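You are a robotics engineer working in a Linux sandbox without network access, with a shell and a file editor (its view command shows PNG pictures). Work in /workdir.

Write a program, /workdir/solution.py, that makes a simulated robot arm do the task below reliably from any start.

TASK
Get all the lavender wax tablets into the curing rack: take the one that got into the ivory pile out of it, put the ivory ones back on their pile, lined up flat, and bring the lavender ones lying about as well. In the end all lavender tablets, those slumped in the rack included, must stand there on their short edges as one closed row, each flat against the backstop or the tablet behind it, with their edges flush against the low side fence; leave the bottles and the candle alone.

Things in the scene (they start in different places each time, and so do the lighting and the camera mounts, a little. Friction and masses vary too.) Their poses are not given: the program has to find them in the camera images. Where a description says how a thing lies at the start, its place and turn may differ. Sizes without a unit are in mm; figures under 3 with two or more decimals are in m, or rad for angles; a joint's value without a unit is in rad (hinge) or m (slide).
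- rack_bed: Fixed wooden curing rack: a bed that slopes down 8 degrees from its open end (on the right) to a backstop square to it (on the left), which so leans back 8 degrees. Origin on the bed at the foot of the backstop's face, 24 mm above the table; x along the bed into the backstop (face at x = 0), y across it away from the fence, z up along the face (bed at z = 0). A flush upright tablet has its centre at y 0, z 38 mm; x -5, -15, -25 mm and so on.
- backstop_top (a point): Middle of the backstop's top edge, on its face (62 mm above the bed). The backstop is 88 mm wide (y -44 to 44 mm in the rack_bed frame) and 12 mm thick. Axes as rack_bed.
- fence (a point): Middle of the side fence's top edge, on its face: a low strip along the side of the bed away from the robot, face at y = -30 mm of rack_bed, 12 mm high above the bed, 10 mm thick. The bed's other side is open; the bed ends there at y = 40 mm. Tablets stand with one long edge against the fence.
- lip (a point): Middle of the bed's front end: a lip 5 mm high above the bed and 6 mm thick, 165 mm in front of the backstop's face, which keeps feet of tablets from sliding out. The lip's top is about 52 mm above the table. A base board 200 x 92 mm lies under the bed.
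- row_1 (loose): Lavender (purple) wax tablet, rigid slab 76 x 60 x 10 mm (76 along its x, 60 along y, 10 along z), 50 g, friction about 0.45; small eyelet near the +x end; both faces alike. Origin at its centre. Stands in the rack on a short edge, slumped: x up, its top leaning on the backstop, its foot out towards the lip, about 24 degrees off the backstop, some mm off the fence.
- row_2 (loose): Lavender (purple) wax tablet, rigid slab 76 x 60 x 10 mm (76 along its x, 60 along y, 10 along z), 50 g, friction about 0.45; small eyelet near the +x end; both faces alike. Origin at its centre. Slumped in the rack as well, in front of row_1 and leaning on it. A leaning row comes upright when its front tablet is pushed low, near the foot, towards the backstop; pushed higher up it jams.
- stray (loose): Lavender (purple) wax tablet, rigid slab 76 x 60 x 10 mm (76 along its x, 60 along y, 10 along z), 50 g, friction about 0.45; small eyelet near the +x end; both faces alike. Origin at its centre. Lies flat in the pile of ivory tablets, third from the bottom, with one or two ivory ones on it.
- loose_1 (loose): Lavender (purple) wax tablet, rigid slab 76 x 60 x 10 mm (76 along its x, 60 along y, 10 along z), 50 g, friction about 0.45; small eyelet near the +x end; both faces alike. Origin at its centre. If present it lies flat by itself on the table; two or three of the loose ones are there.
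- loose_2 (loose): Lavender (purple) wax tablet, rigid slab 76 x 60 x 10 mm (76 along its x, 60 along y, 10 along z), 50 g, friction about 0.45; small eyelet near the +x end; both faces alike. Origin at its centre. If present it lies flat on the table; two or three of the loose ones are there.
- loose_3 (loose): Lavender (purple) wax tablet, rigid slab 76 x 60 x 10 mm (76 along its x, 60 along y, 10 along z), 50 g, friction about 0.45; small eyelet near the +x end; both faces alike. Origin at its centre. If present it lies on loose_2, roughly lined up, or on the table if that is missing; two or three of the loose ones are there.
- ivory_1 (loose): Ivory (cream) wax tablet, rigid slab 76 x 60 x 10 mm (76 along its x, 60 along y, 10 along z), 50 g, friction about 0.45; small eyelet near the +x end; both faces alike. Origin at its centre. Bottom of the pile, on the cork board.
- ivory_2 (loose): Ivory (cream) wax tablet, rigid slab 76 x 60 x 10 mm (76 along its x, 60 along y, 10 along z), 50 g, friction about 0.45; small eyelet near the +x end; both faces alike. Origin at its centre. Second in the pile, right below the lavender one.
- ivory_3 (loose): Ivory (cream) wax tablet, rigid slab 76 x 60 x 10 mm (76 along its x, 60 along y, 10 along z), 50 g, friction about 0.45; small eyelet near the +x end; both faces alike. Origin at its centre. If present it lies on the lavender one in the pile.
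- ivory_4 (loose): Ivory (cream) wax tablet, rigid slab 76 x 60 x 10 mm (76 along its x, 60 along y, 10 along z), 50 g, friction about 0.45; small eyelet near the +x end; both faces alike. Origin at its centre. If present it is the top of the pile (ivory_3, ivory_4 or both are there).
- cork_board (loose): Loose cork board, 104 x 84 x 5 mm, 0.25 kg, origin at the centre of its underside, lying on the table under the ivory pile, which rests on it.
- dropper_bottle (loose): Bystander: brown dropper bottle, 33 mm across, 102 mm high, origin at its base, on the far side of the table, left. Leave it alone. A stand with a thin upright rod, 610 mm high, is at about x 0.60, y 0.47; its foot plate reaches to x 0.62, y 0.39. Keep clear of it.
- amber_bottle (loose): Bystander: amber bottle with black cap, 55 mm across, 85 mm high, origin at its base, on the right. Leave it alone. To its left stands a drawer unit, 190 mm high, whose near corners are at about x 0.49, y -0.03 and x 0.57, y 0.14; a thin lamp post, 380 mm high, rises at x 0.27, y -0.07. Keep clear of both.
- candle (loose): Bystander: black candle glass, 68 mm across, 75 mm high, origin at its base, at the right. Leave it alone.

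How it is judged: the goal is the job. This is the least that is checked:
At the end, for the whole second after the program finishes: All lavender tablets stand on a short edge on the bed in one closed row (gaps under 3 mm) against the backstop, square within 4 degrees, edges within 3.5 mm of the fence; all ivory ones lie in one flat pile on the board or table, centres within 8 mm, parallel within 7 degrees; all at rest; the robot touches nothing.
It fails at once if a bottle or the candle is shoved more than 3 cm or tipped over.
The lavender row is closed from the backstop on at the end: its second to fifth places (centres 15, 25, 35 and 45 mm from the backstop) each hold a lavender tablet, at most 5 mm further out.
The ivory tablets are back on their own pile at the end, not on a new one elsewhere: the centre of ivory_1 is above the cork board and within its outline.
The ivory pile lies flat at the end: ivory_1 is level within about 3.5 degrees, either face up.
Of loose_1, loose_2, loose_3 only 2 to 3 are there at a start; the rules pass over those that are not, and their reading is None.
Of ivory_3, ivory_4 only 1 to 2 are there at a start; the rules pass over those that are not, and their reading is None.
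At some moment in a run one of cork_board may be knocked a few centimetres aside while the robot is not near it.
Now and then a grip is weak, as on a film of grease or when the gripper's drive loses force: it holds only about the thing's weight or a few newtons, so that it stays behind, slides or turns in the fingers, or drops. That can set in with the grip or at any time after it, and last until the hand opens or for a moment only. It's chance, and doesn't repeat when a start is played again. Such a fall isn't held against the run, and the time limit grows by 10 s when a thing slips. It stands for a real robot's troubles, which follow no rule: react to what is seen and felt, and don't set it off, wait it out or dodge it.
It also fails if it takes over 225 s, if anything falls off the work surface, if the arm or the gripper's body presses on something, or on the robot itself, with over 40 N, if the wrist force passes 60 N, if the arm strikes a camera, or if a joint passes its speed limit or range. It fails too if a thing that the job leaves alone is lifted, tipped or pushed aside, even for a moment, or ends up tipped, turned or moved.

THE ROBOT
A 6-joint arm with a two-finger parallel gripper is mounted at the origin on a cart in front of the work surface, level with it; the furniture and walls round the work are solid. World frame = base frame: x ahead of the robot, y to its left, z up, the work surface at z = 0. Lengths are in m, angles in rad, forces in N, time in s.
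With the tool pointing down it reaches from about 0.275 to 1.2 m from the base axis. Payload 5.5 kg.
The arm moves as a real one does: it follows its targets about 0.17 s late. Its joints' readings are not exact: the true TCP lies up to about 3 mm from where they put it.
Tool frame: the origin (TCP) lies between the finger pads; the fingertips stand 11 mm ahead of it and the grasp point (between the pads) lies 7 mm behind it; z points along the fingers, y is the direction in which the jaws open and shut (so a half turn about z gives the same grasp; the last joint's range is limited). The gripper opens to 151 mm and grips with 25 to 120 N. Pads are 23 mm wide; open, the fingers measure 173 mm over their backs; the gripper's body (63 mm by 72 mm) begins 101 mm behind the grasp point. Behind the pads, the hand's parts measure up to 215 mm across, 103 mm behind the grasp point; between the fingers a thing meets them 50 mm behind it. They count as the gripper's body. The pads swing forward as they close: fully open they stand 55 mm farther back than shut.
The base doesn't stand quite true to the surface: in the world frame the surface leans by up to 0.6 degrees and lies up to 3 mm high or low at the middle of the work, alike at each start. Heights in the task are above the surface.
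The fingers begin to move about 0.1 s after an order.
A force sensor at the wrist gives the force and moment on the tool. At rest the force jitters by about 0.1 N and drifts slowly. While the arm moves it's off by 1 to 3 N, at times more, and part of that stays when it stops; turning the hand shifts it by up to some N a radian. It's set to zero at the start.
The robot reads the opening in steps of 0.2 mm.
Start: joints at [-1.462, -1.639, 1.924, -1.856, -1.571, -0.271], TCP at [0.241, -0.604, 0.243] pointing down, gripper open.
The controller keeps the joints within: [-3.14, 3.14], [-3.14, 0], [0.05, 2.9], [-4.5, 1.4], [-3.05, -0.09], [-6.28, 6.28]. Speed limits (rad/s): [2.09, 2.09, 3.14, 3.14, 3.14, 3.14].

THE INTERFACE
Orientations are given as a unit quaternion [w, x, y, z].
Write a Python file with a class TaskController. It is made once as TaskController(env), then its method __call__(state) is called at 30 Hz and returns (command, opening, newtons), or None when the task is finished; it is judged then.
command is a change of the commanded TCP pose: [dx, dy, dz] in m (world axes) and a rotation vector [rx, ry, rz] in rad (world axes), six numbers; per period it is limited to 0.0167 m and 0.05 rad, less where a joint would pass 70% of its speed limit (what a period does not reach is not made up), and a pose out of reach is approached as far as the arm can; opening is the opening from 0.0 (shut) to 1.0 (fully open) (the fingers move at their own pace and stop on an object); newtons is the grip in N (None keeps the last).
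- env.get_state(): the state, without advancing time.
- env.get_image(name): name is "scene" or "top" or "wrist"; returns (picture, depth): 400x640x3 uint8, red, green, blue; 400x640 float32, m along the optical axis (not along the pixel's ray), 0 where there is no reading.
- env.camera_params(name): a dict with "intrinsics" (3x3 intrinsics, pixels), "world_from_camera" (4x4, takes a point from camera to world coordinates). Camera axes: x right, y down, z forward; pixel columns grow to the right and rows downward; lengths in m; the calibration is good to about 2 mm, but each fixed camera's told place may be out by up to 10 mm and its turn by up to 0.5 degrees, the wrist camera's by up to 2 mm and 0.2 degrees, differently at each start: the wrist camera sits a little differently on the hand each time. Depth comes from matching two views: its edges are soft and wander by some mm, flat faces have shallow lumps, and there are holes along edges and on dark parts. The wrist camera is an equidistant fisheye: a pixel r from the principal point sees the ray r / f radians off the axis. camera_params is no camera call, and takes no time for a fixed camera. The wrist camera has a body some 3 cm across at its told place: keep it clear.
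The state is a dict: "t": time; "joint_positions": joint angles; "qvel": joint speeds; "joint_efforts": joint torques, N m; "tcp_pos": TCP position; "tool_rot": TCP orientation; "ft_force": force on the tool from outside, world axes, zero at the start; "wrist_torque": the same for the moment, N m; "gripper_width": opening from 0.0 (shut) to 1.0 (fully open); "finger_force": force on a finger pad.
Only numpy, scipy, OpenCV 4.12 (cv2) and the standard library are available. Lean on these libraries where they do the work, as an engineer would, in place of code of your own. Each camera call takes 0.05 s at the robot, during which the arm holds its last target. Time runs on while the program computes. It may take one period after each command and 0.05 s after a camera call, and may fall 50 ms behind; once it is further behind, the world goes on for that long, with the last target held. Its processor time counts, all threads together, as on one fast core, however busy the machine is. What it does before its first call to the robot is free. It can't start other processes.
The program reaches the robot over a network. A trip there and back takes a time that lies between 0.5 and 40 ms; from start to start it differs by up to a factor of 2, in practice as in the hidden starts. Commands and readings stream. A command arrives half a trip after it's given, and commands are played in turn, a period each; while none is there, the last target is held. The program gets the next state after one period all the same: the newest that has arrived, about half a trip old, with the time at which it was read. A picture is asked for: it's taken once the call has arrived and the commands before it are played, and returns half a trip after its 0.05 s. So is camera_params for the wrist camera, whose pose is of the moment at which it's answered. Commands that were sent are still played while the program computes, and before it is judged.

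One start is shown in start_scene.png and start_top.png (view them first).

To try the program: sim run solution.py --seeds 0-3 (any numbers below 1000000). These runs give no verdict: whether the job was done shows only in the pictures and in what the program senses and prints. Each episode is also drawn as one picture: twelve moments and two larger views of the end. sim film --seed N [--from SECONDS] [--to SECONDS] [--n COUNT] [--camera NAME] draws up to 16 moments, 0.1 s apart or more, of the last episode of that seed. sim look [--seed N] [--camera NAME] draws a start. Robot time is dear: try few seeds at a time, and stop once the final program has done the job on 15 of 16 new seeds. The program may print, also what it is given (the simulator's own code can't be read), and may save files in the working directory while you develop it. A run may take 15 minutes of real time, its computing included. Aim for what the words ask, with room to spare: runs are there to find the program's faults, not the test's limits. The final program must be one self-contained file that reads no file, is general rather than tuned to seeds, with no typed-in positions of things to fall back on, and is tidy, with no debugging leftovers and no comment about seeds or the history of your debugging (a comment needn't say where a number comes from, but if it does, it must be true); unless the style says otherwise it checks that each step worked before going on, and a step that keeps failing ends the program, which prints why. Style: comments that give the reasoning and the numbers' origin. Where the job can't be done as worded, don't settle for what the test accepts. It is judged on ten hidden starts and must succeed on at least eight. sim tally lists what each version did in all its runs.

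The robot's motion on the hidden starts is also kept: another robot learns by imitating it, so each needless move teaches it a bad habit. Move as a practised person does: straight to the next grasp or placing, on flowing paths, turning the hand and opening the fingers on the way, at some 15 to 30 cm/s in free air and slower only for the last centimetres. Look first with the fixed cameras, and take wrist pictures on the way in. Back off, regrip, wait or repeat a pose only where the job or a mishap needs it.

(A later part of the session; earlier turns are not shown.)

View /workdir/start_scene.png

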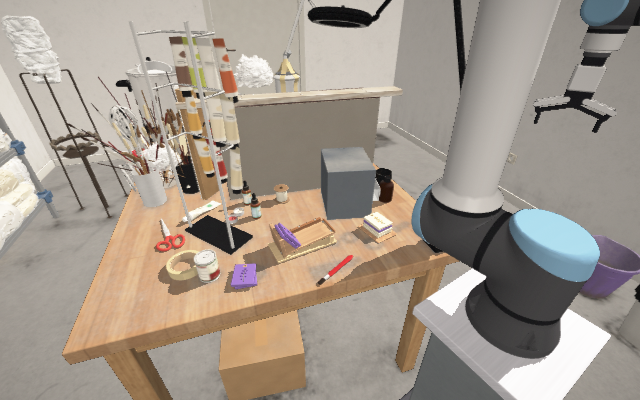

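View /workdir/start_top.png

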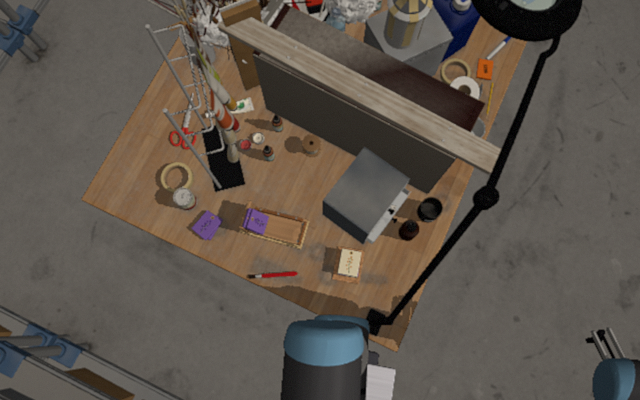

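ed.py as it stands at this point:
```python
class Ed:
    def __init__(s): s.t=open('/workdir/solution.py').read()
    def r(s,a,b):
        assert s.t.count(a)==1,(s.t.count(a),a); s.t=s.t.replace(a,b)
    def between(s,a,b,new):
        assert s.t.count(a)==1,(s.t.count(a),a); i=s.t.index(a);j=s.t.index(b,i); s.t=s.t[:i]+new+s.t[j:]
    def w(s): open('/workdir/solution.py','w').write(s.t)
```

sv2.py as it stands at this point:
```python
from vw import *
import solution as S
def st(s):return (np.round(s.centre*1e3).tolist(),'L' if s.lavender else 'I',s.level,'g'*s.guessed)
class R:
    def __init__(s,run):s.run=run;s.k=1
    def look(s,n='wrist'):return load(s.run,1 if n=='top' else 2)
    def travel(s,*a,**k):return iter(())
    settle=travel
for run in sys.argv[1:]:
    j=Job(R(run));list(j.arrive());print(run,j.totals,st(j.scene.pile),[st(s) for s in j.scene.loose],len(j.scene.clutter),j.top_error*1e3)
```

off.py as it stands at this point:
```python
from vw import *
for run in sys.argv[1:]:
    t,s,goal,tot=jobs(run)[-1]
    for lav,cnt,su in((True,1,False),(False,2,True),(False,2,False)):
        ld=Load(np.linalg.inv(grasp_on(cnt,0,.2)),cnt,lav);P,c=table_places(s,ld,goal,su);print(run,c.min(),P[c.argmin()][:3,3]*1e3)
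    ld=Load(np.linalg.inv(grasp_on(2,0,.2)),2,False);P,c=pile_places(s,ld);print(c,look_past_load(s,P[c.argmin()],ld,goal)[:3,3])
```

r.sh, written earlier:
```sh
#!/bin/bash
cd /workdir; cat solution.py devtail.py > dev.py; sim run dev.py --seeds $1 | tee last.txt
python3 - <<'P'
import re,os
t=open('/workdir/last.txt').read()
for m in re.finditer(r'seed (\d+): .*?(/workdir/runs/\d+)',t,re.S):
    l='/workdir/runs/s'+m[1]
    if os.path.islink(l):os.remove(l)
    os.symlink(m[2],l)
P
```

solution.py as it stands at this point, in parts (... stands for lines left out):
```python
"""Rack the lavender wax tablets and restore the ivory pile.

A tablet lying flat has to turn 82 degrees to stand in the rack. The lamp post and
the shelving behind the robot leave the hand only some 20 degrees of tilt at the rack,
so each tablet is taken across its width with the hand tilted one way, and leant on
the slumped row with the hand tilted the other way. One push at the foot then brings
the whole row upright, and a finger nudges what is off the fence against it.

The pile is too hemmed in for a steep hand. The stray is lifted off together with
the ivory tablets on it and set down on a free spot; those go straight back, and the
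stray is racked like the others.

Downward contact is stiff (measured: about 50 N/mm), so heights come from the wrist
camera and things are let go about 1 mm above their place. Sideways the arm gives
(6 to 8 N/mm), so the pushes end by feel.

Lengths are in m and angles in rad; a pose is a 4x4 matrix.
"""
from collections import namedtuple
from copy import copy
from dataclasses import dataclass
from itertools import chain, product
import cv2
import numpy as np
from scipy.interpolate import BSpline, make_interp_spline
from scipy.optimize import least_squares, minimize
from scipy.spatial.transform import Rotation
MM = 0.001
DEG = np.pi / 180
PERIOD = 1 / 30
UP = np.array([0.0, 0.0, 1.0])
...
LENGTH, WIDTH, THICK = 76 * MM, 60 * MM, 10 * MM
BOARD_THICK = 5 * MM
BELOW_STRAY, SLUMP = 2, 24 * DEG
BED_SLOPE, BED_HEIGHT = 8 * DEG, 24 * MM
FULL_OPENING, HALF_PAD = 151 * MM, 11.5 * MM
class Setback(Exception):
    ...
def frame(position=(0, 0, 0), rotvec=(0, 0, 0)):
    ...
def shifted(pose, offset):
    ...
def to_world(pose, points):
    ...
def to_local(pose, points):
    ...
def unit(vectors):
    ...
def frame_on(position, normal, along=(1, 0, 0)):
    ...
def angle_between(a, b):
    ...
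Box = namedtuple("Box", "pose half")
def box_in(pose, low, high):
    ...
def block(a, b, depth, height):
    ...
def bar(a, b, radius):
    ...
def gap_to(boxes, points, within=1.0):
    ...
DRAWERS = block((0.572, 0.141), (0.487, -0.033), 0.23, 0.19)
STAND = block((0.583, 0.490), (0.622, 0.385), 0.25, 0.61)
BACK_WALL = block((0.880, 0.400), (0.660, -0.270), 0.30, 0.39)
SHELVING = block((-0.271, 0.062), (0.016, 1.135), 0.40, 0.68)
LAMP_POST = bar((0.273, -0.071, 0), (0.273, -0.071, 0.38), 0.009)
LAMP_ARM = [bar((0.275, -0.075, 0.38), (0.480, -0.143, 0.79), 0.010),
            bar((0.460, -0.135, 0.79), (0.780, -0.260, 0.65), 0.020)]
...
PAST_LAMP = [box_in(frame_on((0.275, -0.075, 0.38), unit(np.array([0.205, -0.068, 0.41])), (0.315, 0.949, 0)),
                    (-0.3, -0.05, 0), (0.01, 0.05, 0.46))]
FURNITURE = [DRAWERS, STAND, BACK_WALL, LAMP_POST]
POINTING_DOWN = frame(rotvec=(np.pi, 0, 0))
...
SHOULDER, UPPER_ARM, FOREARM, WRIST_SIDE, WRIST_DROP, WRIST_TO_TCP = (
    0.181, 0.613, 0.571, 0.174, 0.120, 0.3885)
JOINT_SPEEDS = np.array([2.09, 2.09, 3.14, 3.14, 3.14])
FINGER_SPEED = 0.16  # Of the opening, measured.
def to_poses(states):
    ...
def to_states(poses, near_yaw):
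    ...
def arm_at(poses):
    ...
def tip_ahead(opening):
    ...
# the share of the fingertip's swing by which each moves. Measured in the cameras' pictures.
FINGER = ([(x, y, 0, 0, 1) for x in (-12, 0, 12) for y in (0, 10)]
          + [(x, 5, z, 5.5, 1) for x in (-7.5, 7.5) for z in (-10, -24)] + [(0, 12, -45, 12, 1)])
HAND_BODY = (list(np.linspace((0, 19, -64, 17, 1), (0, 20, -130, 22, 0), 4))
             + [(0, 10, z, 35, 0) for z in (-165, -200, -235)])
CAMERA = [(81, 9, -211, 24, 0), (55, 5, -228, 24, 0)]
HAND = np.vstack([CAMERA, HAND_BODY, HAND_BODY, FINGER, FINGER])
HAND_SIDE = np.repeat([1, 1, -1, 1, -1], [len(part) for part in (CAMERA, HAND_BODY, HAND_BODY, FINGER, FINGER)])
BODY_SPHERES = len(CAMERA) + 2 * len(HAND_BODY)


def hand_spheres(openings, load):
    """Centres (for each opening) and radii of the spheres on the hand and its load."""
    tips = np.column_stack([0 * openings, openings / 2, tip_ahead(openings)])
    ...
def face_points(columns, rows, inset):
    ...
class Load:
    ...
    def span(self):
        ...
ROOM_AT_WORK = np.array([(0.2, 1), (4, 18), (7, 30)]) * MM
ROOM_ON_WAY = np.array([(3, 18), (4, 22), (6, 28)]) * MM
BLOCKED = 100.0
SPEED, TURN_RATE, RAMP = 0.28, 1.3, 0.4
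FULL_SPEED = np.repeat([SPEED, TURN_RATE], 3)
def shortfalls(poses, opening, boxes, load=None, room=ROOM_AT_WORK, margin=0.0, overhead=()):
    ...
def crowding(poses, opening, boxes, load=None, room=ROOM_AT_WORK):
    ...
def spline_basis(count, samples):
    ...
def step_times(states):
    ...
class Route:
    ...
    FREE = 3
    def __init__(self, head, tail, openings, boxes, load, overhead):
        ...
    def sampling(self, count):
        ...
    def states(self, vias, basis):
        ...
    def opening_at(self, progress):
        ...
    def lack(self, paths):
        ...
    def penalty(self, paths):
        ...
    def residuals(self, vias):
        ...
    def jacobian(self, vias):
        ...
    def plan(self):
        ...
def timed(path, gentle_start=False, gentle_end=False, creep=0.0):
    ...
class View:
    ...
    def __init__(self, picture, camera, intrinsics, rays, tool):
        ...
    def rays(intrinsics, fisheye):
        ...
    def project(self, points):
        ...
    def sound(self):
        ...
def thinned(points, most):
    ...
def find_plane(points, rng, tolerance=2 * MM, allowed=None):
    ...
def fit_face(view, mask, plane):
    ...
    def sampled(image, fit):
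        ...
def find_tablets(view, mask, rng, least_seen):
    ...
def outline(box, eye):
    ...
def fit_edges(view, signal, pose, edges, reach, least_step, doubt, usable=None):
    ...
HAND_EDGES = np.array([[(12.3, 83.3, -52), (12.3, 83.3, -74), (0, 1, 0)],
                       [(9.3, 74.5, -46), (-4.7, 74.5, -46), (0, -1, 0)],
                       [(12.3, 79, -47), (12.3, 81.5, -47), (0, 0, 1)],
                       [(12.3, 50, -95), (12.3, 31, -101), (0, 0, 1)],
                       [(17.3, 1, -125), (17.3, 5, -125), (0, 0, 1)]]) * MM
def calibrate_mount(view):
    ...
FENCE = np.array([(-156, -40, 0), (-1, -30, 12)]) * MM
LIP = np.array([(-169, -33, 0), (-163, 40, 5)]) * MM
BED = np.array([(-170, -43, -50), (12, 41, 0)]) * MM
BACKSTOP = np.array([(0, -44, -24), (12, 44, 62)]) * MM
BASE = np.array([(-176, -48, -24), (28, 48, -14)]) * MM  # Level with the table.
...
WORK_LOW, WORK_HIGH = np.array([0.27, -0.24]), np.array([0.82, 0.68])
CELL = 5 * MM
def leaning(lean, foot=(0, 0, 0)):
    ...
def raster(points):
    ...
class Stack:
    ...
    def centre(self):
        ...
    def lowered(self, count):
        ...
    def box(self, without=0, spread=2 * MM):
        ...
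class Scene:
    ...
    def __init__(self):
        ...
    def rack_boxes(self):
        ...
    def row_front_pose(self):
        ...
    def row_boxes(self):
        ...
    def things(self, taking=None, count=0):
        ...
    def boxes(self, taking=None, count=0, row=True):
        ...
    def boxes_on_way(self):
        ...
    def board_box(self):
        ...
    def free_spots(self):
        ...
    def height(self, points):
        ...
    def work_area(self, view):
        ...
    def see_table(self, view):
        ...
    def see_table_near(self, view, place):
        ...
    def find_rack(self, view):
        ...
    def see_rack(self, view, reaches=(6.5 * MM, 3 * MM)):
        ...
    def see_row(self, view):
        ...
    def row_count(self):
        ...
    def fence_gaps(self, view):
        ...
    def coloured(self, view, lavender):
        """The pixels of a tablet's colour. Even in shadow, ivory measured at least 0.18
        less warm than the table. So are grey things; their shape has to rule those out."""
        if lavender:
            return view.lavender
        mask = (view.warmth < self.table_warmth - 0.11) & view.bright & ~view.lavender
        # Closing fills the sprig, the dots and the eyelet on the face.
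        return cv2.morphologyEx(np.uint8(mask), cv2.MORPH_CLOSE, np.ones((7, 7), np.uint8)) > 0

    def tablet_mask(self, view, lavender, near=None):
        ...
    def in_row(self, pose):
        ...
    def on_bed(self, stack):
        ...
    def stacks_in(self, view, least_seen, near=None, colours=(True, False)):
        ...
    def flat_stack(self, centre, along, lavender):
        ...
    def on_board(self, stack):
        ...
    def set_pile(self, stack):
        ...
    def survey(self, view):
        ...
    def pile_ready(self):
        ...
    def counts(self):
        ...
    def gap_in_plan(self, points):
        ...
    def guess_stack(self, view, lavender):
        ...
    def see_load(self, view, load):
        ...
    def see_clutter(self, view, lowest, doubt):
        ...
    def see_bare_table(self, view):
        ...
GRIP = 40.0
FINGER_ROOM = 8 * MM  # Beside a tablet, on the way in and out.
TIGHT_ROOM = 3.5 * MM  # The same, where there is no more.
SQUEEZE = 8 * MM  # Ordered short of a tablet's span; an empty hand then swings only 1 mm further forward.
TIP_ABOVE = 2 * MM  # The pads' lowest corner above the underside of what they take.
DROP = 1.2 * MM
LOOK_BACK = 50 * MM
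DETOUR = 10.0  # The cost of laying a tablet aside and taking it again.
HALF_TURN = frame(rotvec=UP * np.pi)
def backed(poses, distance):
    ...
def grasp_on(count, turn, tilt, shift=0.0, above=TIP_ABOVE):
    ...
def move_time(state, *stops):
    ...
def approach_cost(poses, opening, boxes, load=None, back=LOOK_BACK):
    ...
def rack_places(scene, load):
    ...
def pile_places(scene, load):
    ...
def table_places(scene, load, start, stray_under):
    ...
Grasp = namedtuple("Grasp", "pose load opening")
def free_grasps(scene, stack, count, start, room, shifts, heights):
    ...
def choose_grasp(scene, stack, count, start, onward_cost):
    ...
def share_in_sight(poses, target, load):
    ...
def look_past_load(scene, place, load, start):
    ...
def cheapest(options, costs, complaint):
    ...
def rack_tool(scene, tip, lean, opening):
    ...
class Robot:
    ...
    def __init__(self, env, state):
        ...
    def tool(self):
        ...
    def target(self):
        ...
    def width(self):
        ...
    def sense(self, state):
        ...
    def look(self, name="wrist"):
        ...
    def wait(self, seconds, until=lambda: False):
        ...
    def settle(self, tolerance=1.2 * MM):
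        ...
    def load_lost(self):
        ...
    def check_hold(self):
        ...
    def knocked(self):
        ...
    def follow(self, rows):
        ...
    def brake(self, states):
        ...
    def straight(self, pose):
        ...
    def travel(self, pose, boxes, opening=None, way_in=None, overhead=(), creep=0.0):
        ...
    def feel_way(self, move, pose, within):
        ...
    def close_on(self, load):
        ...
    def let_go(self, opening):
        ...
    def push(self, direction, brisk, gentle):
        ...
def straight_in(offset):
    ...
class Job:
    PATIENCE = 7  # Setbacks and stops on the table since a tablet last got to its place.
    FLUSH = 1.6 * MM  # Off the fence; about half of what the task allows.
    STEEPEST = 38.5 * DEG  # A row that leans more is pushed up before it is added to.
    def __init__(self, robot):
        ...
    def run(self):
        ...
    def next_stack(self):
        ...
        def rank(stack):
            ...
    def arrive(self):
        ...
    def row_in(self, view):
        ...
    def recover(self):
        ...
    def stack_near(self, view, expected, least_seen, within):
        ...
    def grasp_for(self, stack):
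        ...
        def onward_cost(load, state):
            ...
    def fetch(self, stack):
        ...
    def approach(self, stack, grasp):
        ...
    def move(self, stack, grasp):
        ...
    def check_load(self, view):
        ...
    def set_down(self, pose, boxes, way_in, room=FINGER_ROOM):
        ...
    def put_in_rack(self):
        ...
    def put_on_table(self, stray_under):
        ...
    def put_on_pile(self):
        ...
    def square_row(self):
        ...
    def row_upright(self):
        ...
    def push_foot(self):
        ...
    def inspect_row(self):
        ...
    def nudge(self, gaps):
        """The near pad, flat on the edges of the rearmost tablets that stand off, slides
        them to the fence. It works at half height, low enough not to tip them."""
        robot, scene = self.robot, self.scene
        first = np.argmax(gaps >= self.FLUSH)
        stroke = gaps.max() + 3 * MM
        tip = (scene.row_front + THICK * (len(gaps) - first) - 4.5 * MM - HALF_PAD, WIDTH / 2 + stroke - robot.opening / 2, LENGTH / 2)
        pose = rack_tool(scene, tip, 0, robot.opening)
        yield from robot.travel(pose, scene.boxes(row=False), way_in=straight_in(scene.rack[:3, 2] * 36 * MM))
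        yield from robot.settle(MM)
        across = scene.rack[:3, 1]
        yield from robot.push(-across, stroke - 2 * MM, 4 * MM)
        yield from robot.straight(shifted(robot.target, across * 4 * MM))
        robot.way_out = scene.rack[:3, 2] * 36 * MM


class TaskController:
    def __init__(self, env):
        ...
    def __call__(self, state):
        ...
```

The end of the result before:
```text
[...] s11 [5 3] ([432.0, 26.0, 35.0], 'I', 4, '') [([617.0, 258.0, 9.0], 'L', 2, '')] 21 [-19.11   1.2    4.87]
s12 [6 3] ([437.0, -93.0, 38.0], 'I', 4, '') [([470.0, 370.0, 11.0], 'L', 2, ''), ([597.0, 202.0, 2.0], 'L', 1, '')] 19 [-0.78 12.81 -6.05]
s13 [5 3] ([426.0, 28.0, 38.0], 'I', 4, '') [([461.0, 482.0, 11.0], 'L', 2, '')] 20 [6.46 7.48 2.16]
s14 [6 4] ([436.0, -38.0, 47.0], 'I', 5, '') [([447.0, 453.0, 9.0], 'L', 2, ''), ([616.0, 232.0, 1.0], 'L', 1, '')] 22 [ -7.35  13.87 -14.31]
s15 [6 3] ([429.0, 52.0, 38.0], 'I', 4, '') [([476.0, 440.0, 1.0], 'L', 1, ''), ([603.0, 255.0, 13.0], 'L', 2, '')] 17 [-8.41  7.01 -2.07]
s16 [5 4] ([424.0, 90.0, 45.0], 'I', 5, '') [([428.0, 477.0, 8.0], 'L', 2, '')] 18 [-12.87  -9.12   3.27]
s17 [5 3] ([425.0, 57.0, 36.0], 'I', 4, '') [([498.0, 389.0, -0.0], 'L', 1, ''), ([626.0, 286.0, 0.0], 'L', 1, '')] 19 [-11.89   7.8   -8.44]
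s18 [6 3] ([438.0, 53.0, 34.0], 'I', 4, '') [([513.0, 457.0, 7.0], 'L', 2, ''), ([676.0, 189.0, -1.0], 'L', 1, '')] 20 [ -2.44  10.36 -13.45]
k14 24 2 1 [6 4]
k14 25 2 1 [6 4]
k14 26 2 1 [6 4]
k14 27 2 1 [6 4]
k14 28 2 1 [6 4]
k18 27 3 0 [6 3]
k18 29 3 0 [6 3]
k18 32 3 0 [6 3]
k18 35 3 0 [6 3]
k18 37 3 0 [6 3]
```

```bash
cd /workdir && python3 - <<'E'
from ed import Ed
e=Ed()
e.r('''once the row has lined it up.
        self.top_error = np.float32(row - self.row_in(view))
''','''once the row and table have lined it up.
        lift = np.median(scene.height(top.points[scene.work_area(top)]))
        self.top_error = np.float32([*(row - self.row_in(view))[:2], lift])
''')
e.w()
E
python3 sv2.py s0 s4 s11 s14 s18 && python3 off2.py && python3 off.py s17 && ./r.sh 14,19-23
```

```text
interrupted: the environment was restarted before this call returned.
```

Call bash:
```json
{"restart": true}
```

```bash
cd /workdir; nproc; pgrep -af "sim run" | head -3; ls -l --time-style=full-iso solution.py dev.py last.txt pics/film_7[39]_* pics/film_8* 2>/dev/null | cut -c24-; grep -c "lift = np.median" solution.py dev.py; grep -c TIGHT_ROOM solution.py dev.py; cat last.txt | head -30; timeout 20 python3 -c "import solution" && echo imports; timeout 30 sim tally | tail -12; grep -n -i "seed\|debug\|pickle\|open(" solution.py; awk 'length>120{print FILENAME": "FNR}' solution.py
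```

```text
4
t   93822 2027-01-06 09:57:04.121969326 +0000 dev.py
t       0 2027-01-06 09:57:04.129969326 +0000 last.txt
t 1072538 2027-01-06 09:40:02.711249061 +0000 pics/film_73_10.png
t 1109895 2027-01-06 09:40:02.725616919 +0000 pics/film_73_11.png
t 1121128 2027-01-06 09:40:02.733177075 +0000 pics/film_73_12.png
t 1155241 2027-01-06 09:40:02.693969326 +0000 pics/film_73_7.png
t 1088313 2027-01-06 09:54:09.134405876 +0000 pics/film_79_13.png
t 1103573 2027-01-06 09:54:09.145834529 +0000 pics/film_79_14.png
t 1171097 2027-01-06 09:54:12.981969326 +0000 pics/film_79_15.png
t 1183600 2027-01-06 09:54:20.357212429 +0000 pics/film_79_16.png
t 1096331 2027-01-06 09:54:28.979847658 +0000 pics/film_79_17.png
t 1065099 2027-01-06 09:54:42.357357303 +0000 pics/film_79_18.png
t   89988 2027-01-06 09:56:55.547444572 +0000 solution.py
solution.py:1
dev.py:1
solution.py:4
dev.py:4
imports
version 11, dev.py: 4 runs, on seeds 0-3; peak wrist force 81 N, highest fall 0 mm, largest shift of a thing to be left alone 31 mm
version 12, dev.py: 6 runs, on seeds 0,2-6; peak wrist force 15 N, highest fall 38 mm, largest shift of a thing to be left alone 33 mm
version 13, e6.py: 1 runs, on seeds 4; peak wrist force 50 N, highest fall 0 mm, largest shift of a thing to be left alone 0 mm
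version 14, e6.py: 1 runs, on seeds 4; peak wrist force 35 N, highest fall 0 mm, largest shift of a thing to be left alone 0 mm
version 15, dev.py: 4 runs, on seeds 0,4-6; peak wrist force 20 N, highest fall 1 mm, largest shift of a thing to be left alone 38 mm
version 16, dev.py: 4 runs, on seeds 7-10; peak wrist force 38 N, highest fall 40 mm, largest shift of a thing to be left alone 14 mm
version 17, dev.py: 4 runs, on seeds 7-10; peak wrist force 37 N, highest fall 52 mm, largest shift of a thing to be left alone 25 mm
version 18, dev.py: 4 runs, on seeds 7-10; peak wrist force 60 N, highest fall 44 mm, largest shift of a thing to be left alone 54 mm
version 19, dev.py: 4 runs, on seeds 7,10-12; peak wrist force 62 N, highest fall 51 mm, largest shift of a thing to be left alone 42 mm
version 20, dev.py: 6 runs, on seeds 13-18; peak wrist force 14 N, highest fall 0 mm, largest shift of a thing to be left alone 26 mm
version 21, dev.py: 4 runs, on seeds 14,19-21; peak wrist force 7 N, highest fall 0 mm, largest shift of a thing to be left alone 14 mm
The program as it stands hasn't run.
solution.py: 1773
```

```bash
cd /workdir && cp solution.py v21.py && python3 - <<'E'
from ed import Ed
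import re,ast
e=Ed()
e.between("The pile is too hemmed in for a steep hand.","Downward contact is stiff",'''The hand takes at most two tablets at once. Two ivory tablets on the stray are parked
on a free spot and put back once it is out; a single one is lifted off together with
the stray and goes straight back. A lavender tablet that is too hemmed in for a steep
hand is laid on a free spot first, and racked from there.

''')
e.r("only some 20 degrees of tilt at the rack,","only some 30 degrees of tilt at the rack,")
e.r("ivory measured at least 0.18\n        less warm","ivory measured some 0.2\n        less warm")
e.r("HAND_SIDE = np.repeat([1, 1, -1, 1, -1], [len(part) for part in (CAMERA, HAND_BODY, HAND_BODY, FINGER, FINGER)])","HAND_SIDE = np.repeat([1, 1, -1, 1, -1], [len(CAMERA)] + [len(HAND_BODY)] * 2 + [len(FINGER)] * 2)")
e.r("        tip = (scene.row_front + THICK * (len(gaps) - first) - 4.5 * MM - HALF_PAD, WIDTH / 2 + stroke - robot.opening / 2, LENGTH / 2)","        tip = (scene.row_front + THICK * (len(gaps) - first) - 4.5 * MM - HALF_PAD,\n               WIDTH / 2 + stroke - robot.opening / 2, LENGTH / 2)")
e.w()
t=e.t;T=ast.parse(t)
names={n.name for n in ast.walk(T) if isinstance(n,(ast.FunctionDef,ast.ClassDef))}|{x.id for n in T.body if isinstance(n,ast.Assign) for g in n.targets for x in ast.walk(g) if isinstance(x,ast.Name)}|{a.asname or a.name for n in T.body if isinstance(n,(ast.Import,ast.ImportFrom)) for a in n.names}
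print('unused',[n for n in names if len(re.findall(r'\b'+n+r'\b',t))<2])
E
timeout 20 python3 -c "import solution" && { md5sum solution.py; nohup bash -c 'for s in 100-103 104-107 108-111 112-115; do timeout 240 sim run solution.py --seeds $s > fin_$s.txt 2>&1; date >> fin_$s.txt; done' >/dev/null 2>&1 & }; for i in $(seq 75); do grep -q UTC fin_100-103.txt 2>/dev/null && break; sleep 2; done; cat fin_*.txt
```

```text
unused ['__call__', 'TaskController']
19276bf7e8a9e9ca3f363d2569ef1d8e  solution.py
```

```bash
cd /workdir && for i in $(seq 20); do grep -q UTC fin_100-103.txt && break; sleep 2; done; cat fin_*.txt; ps -eo pid,etime,pcpu,args --sort=-pcpu | head -8 | cut -c1-140; timeout 20 sim tally | tail -3
```

```text
  PID     ELAPSED %CPU COMMAND
 4581       00:00 50.0 ps -eo pid,etime,pcpu,args --sort=-pcpu
version 20, dev.py: 6 runs, on seeds 13-18; peak wrist force 14 N, highest fall 0 mm, largest shift of a thing to be left alone 26 mm
version 21, dev.py: 4 runs, on seeds 14,19-21; peak wrist force 7 N, highest fall 0 mm, largest shift of a thing to be left alone 14 mm
The program as it stands hasn't run.
```

```bash
cd /workdir && ps -eo pid,ppid,args | grep -E "timeout 240|sim run" | grep -v grep | cut -c1-150
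T=$(pgrep -f '^timeout 240 sim run solution.py'); if [ -n "$T" ]; then P=$(ps -o ppid= -p $T); C=$(pgrep -P $T); kill -9 $P; kill -9 $T; echo "client $C"
nohup bash -c "while kill -0 $C 2>/dev/null && ! grep -q '^4 run' fin_100-103.txt; do sleep 1; done; for s in 104-107 108-111; do sim run solution.py --seeds \$s > fin_\$s.txt 2>&1; done" >/dev/null 2>&1 & fi
for i in $(seq 50); do grep -q '^4 run' fin_100-103.txt && break; sleep 2; done; cat fin_*.txt
```

```text
 4330     1 bash -c for s in 100-103 104-107 108-111 112-115; do timeout 240 sim run solution.py --seeds $s > fin_$s.txt 2>&1; date >> fin_$s.txt; don
 4333  4330 timeout 240 sim run solution.py --seeds 100-103
client 4334
```

```bash
cd /workdir && for i in $(seq 25); do grep -q '^4 run' fin_100-103.txt && break; sleep 2; done; cat fin_*.txt; ps -eo pid,etime,pcpu,args --sort=-pcpu | head -9 | cut -c1-40; pgrep -a -P 1 | cut -c1-120 | tail -5; ls -lt pics | head -5
```

```text
  PID     ELAPSED %CPU COMMAND
 4826       00:00 50.0 ps -eo pid,etime,
4611 bash -c while kill -0 4334 2>/dev/null && ! grep -q '^4 run' fin_100-103.txt; do sleep 1; done; for s in 104-107 10
total 71028
-rw-r--r-- 1 agent agent  990409 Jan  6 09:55 v.png
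-rw-r--r-- 1 agent agent   92337 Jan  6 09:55 o.png
-rw-r--r-- 1 agent agent 1065099 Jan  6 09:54 film_79_18.png
-rw-r--r-- 1 agent agent 1096331 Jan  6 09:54 film_79_17.png
```

```bash
cd /workdir && python3 -c "
import cv2,numpy as np
I=[cv2.resize(cv2.imread(f'pics/film_79_{s}.png')[675:],None,fx=.8,fy=.8) for s in (13,15,16,17)]
cv2.imwrite('pics/o.png',np.vstack([np.hstack(I[:2]),np.hstack(I[2:])]))"; for s in 13 15 16 17; do grep -E "fence_gaps|see_row" runs/s$s/ev.txt | tail -2 | cut -c1-90; done; for i in $(seq 50); do grep -q '^4 run' fin_104-107.txt && break; sleep 2; done; cat fin_*.txt
```

View /workdir/pics/o.png

```text
54.5 see_row [7ms] (True, 0.0, -49.7, 5)
54.5 fence_gaps [4ms] [-0.8, -0.6, -1.0, 0.4, 0.6]
63.6 see_row [8ms] (True, -0.3, -59.6, 6)
63.6 fence_gaps [0ms] [-1.4, -1.2, -1.0, -0.0, 0.2, 0.4]
51.0 see_row [7ms] (True, 0.6, -50.2, 5)
51.0 fence_gaps [0ms] [-1.6, -0.6, -1.0, -0.2, -0.0]
50.2 see_row [7ms] (True, 0.4, -49.1, 5)
50.2 fence_gaps [0ms] [-1.0, -0.8, -0.6, 0.2, 0.4]
```

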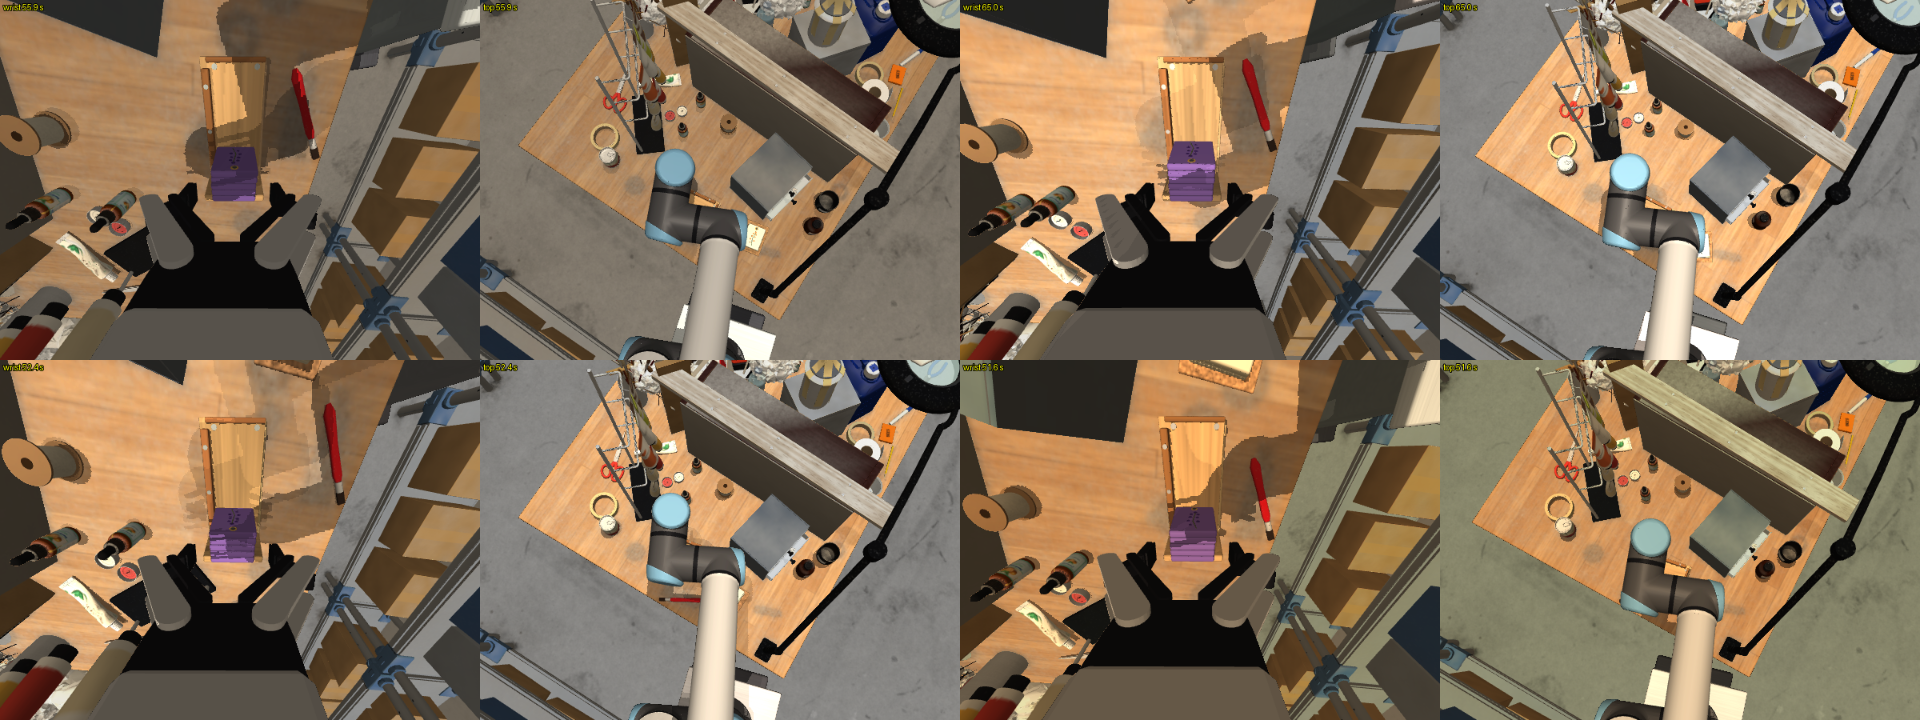

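```bash
cd /workdir && for i in $(seq 45); do grep -q '^4 run' fin_104-107.txt && break; sleep 2; done; tail -n 40 fin_*.txt; ps -eo pid,etime,pcpu --sort=-pcpu | head -6; ls -lt pics | head -6
```

```text
==> fin_100-103.txt <==

==> fin_104-107.txt <==
seed 104: ran (54.05 s, 0.35 s of it while the program computed)
  peaks (forces smoothed over 0.04 s; joint_speed as a share of its limit): {'wrist_N': 10.13, 'joint_speed': 0.44}
  printed:
    Setback at 37 s: the load slipped out of the fingers.
    The load has slid by 4 mm and turned by 2 degrees.
    Done.
seed 105: ran (57.63 s, 0.5 s of it while the program computed)
  peaks (forces smoothed over 0.04 s; joint_speed as a share of its limit): {'wrist_N': 10.61, 'joint_speed': 0.44}
  printed:
    Done.
seed 106: ran (67.56 s, 0.55 s of it while the program computed)
  peaks (forces smoothed over 0.04 s; joint_speed as a share of its limit): {'wrist_N': 11.68, 'joint_speed': 0.47}
  printed:
    Setback at 23 s: a tablet is not where it was.
    Done.
seed 107: ran (53.65 s, 0.54 s of it while the program computed)
  peaks (forces smoothed over 0.04 s; joint_speed as a share of its limit): {'wrist_N': 10.77, 'joint_speed': 0.36}
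  printed:
    Done.
seed 104 drawn, picture: /workdir/pics/film_91_104.png
  PID     ELAPSED %CPU
 5057       00:42  100
 5123       00:00  100
 5056       00:42 98.0
 1931    02:08:00  1.0
   58    03:48:06  0.3
total 73808
-rw-r--r-- 1 agent agent 1044804 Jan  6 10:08 film_91_104.png
-rw-r--r-- 1 agent agent 1889732 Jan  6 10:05 o.png
-rw-r--r-- 1 agent agent  990409 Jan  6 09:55 v.png
-rw-r--r-- 1 agent agent 1065099 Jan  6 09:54 film_79_18.png
-rw-r--r-- 1 agent agent 1096331 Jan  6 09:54 film_79_17.png
```

```bash
cd /workdir && for i in $(seq 30); do grep -q '^4 run' fin_104-107.txt && break; sleep 2; done; python3 -c "
import cv2,numpy as np,glob
F=sorted(glob.glob('pics/film_*_10[4-7].png'));print(F)
I=[cv2.imread(f) for f in F];I=[cv2.resize(np.vstack([i[450:675],i[675:]]),None,fx=.8,fy=.8) for i in I]
while len(I)<4:I.append(I[0]*0)
cv2.imwrite('pics/o.png',np.vstack([np.hstack(I[:2]),np.hstack(I[2:])]))"; timeout 15 sim tally | tail -3; md5sum solution.py
```

View /workdir/pics/o.png

```text
['pics/film_91_104.png', 'pics/film_91_105.png', 'pics/film_91_106.png', 'pics/film_91_107.png']
version 20, dev.py: 6 runs, on seeds 13-18; peak wrist force 14 N, highest fall 0 mm, largest shift of a thing to be left alone 26 mm
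version 21, dev.py: 4 runs, on seeds 14,19-21; peak wrist force 7 N, highest fall 0 mm, largest shift of a thing to be left alone 14 mm
version 22, solution.py as it stands: 8 runs, on seeds 100-107; peak wrist force 13 N, highest fall 0 mm, largest shift of a thing to be left alone 45 mm
19276bf7e8a9e9ca3f363d2569ef1d8e  solution.py
```

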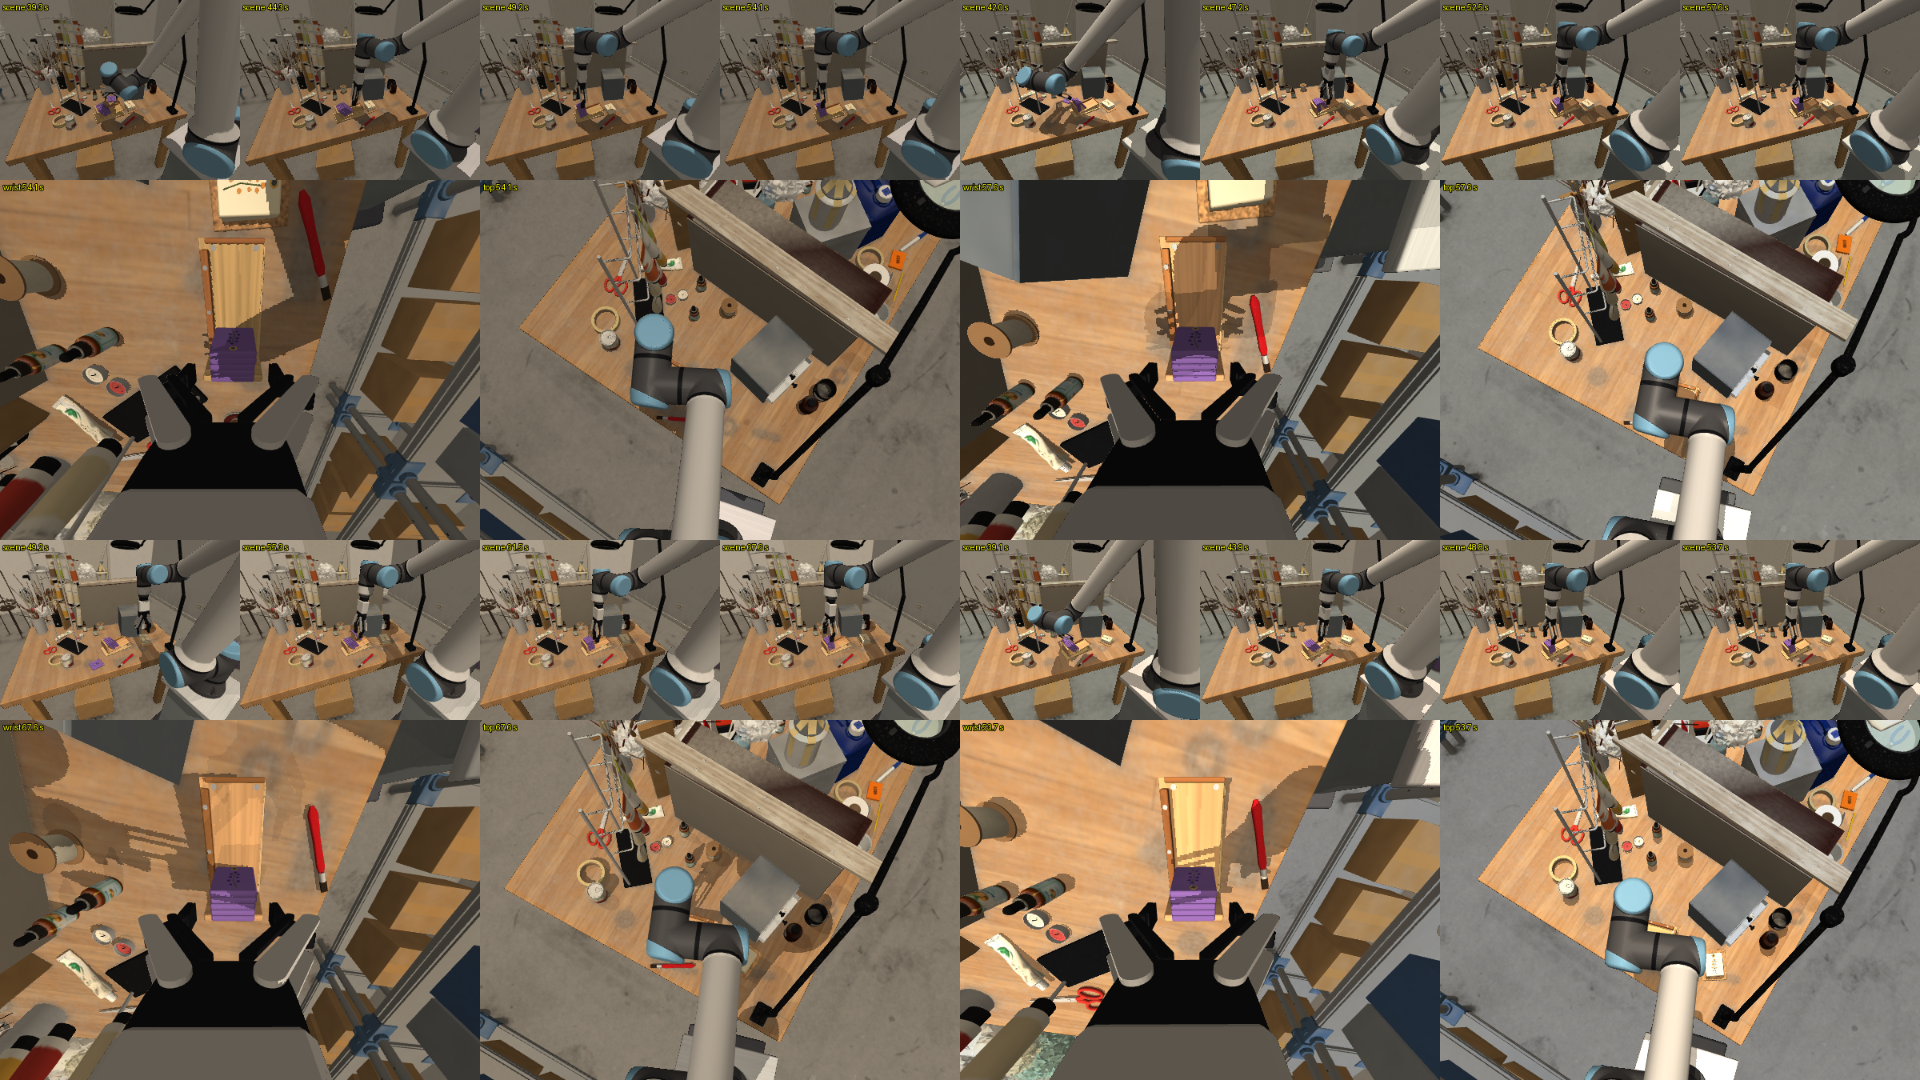

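```bash
cd /workdir && while [ $(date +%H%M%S) -lt 101420 ] && ! grep -q '^4 run' fin_108-111.txt; do sleep 2; done; cat fin_108-111.txt; timeout 10 sim tally | tail -1; python3 -c "
import cv2,numpy as np,glob
F=sorted(f for s in range(108,112) for f in glob.glob(f'pics/film_*_{s}.png'));print(F)
I=[cv2.imread(f) for f in F];I=[cv2.resize(np.vstack([i[450:675],i[675:]]),None,fx=.7,fy=.7) for i in I] or [np.zeros((9,9,3),np.uint8)]
while len(I)<4:I.append(I[0]*0)
cv2.imwrite('pics/o.png',np.vstack([np.hstack(I[:2]),np.hstack(I[2:])]))"
```

View /workdir/pics/o.png

```text
seed 108: ran (66.85 s, 0.61 s of it while the program computed)
  peaks (forces smoothed over 0.04 s; joint_speed as a share of its limit): {'wrist_N': 11.24, 'joint_speed': 0.43}
  printed:
    Setback at 33 s: a tablet is not where it was.
    Done.
seed 109: ran (70.12 s, 0.62 s of it while the program computed)
  peaks (forces smoothed over 0.04 s; joint_speed as a share of its limit): {'wrist_N': 10.48, 'joint_speed': 0.43}
  printed:
    Done.
seed 110: ran (70.14 s, 0.54 s of it while the program computed)
  peaks (forces smoothed over 0.04 s; joint_speed as a share of its limit): {'wrist_N': 14.45, 'joint_speed': 0.46}
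  printed:
    Done.
seed 111: ran (53.1 s, 0.55 s of it while the program computed)
  peaks (forces smoothed over 0.04 s; joint_speed as a share of its limit): {'wrist_N': 8.68, 'joint_speed': 0.43}
  printed:
    Setback at 36 s: the load slipped out of the fingers.
    Done.
version 22, solution.py as it stands: 12 runs, on seeds 100-111; peak wrist force 14 N, highest fall 1 mm, largest shift of a thing to be left alone 45 mm
[]
```

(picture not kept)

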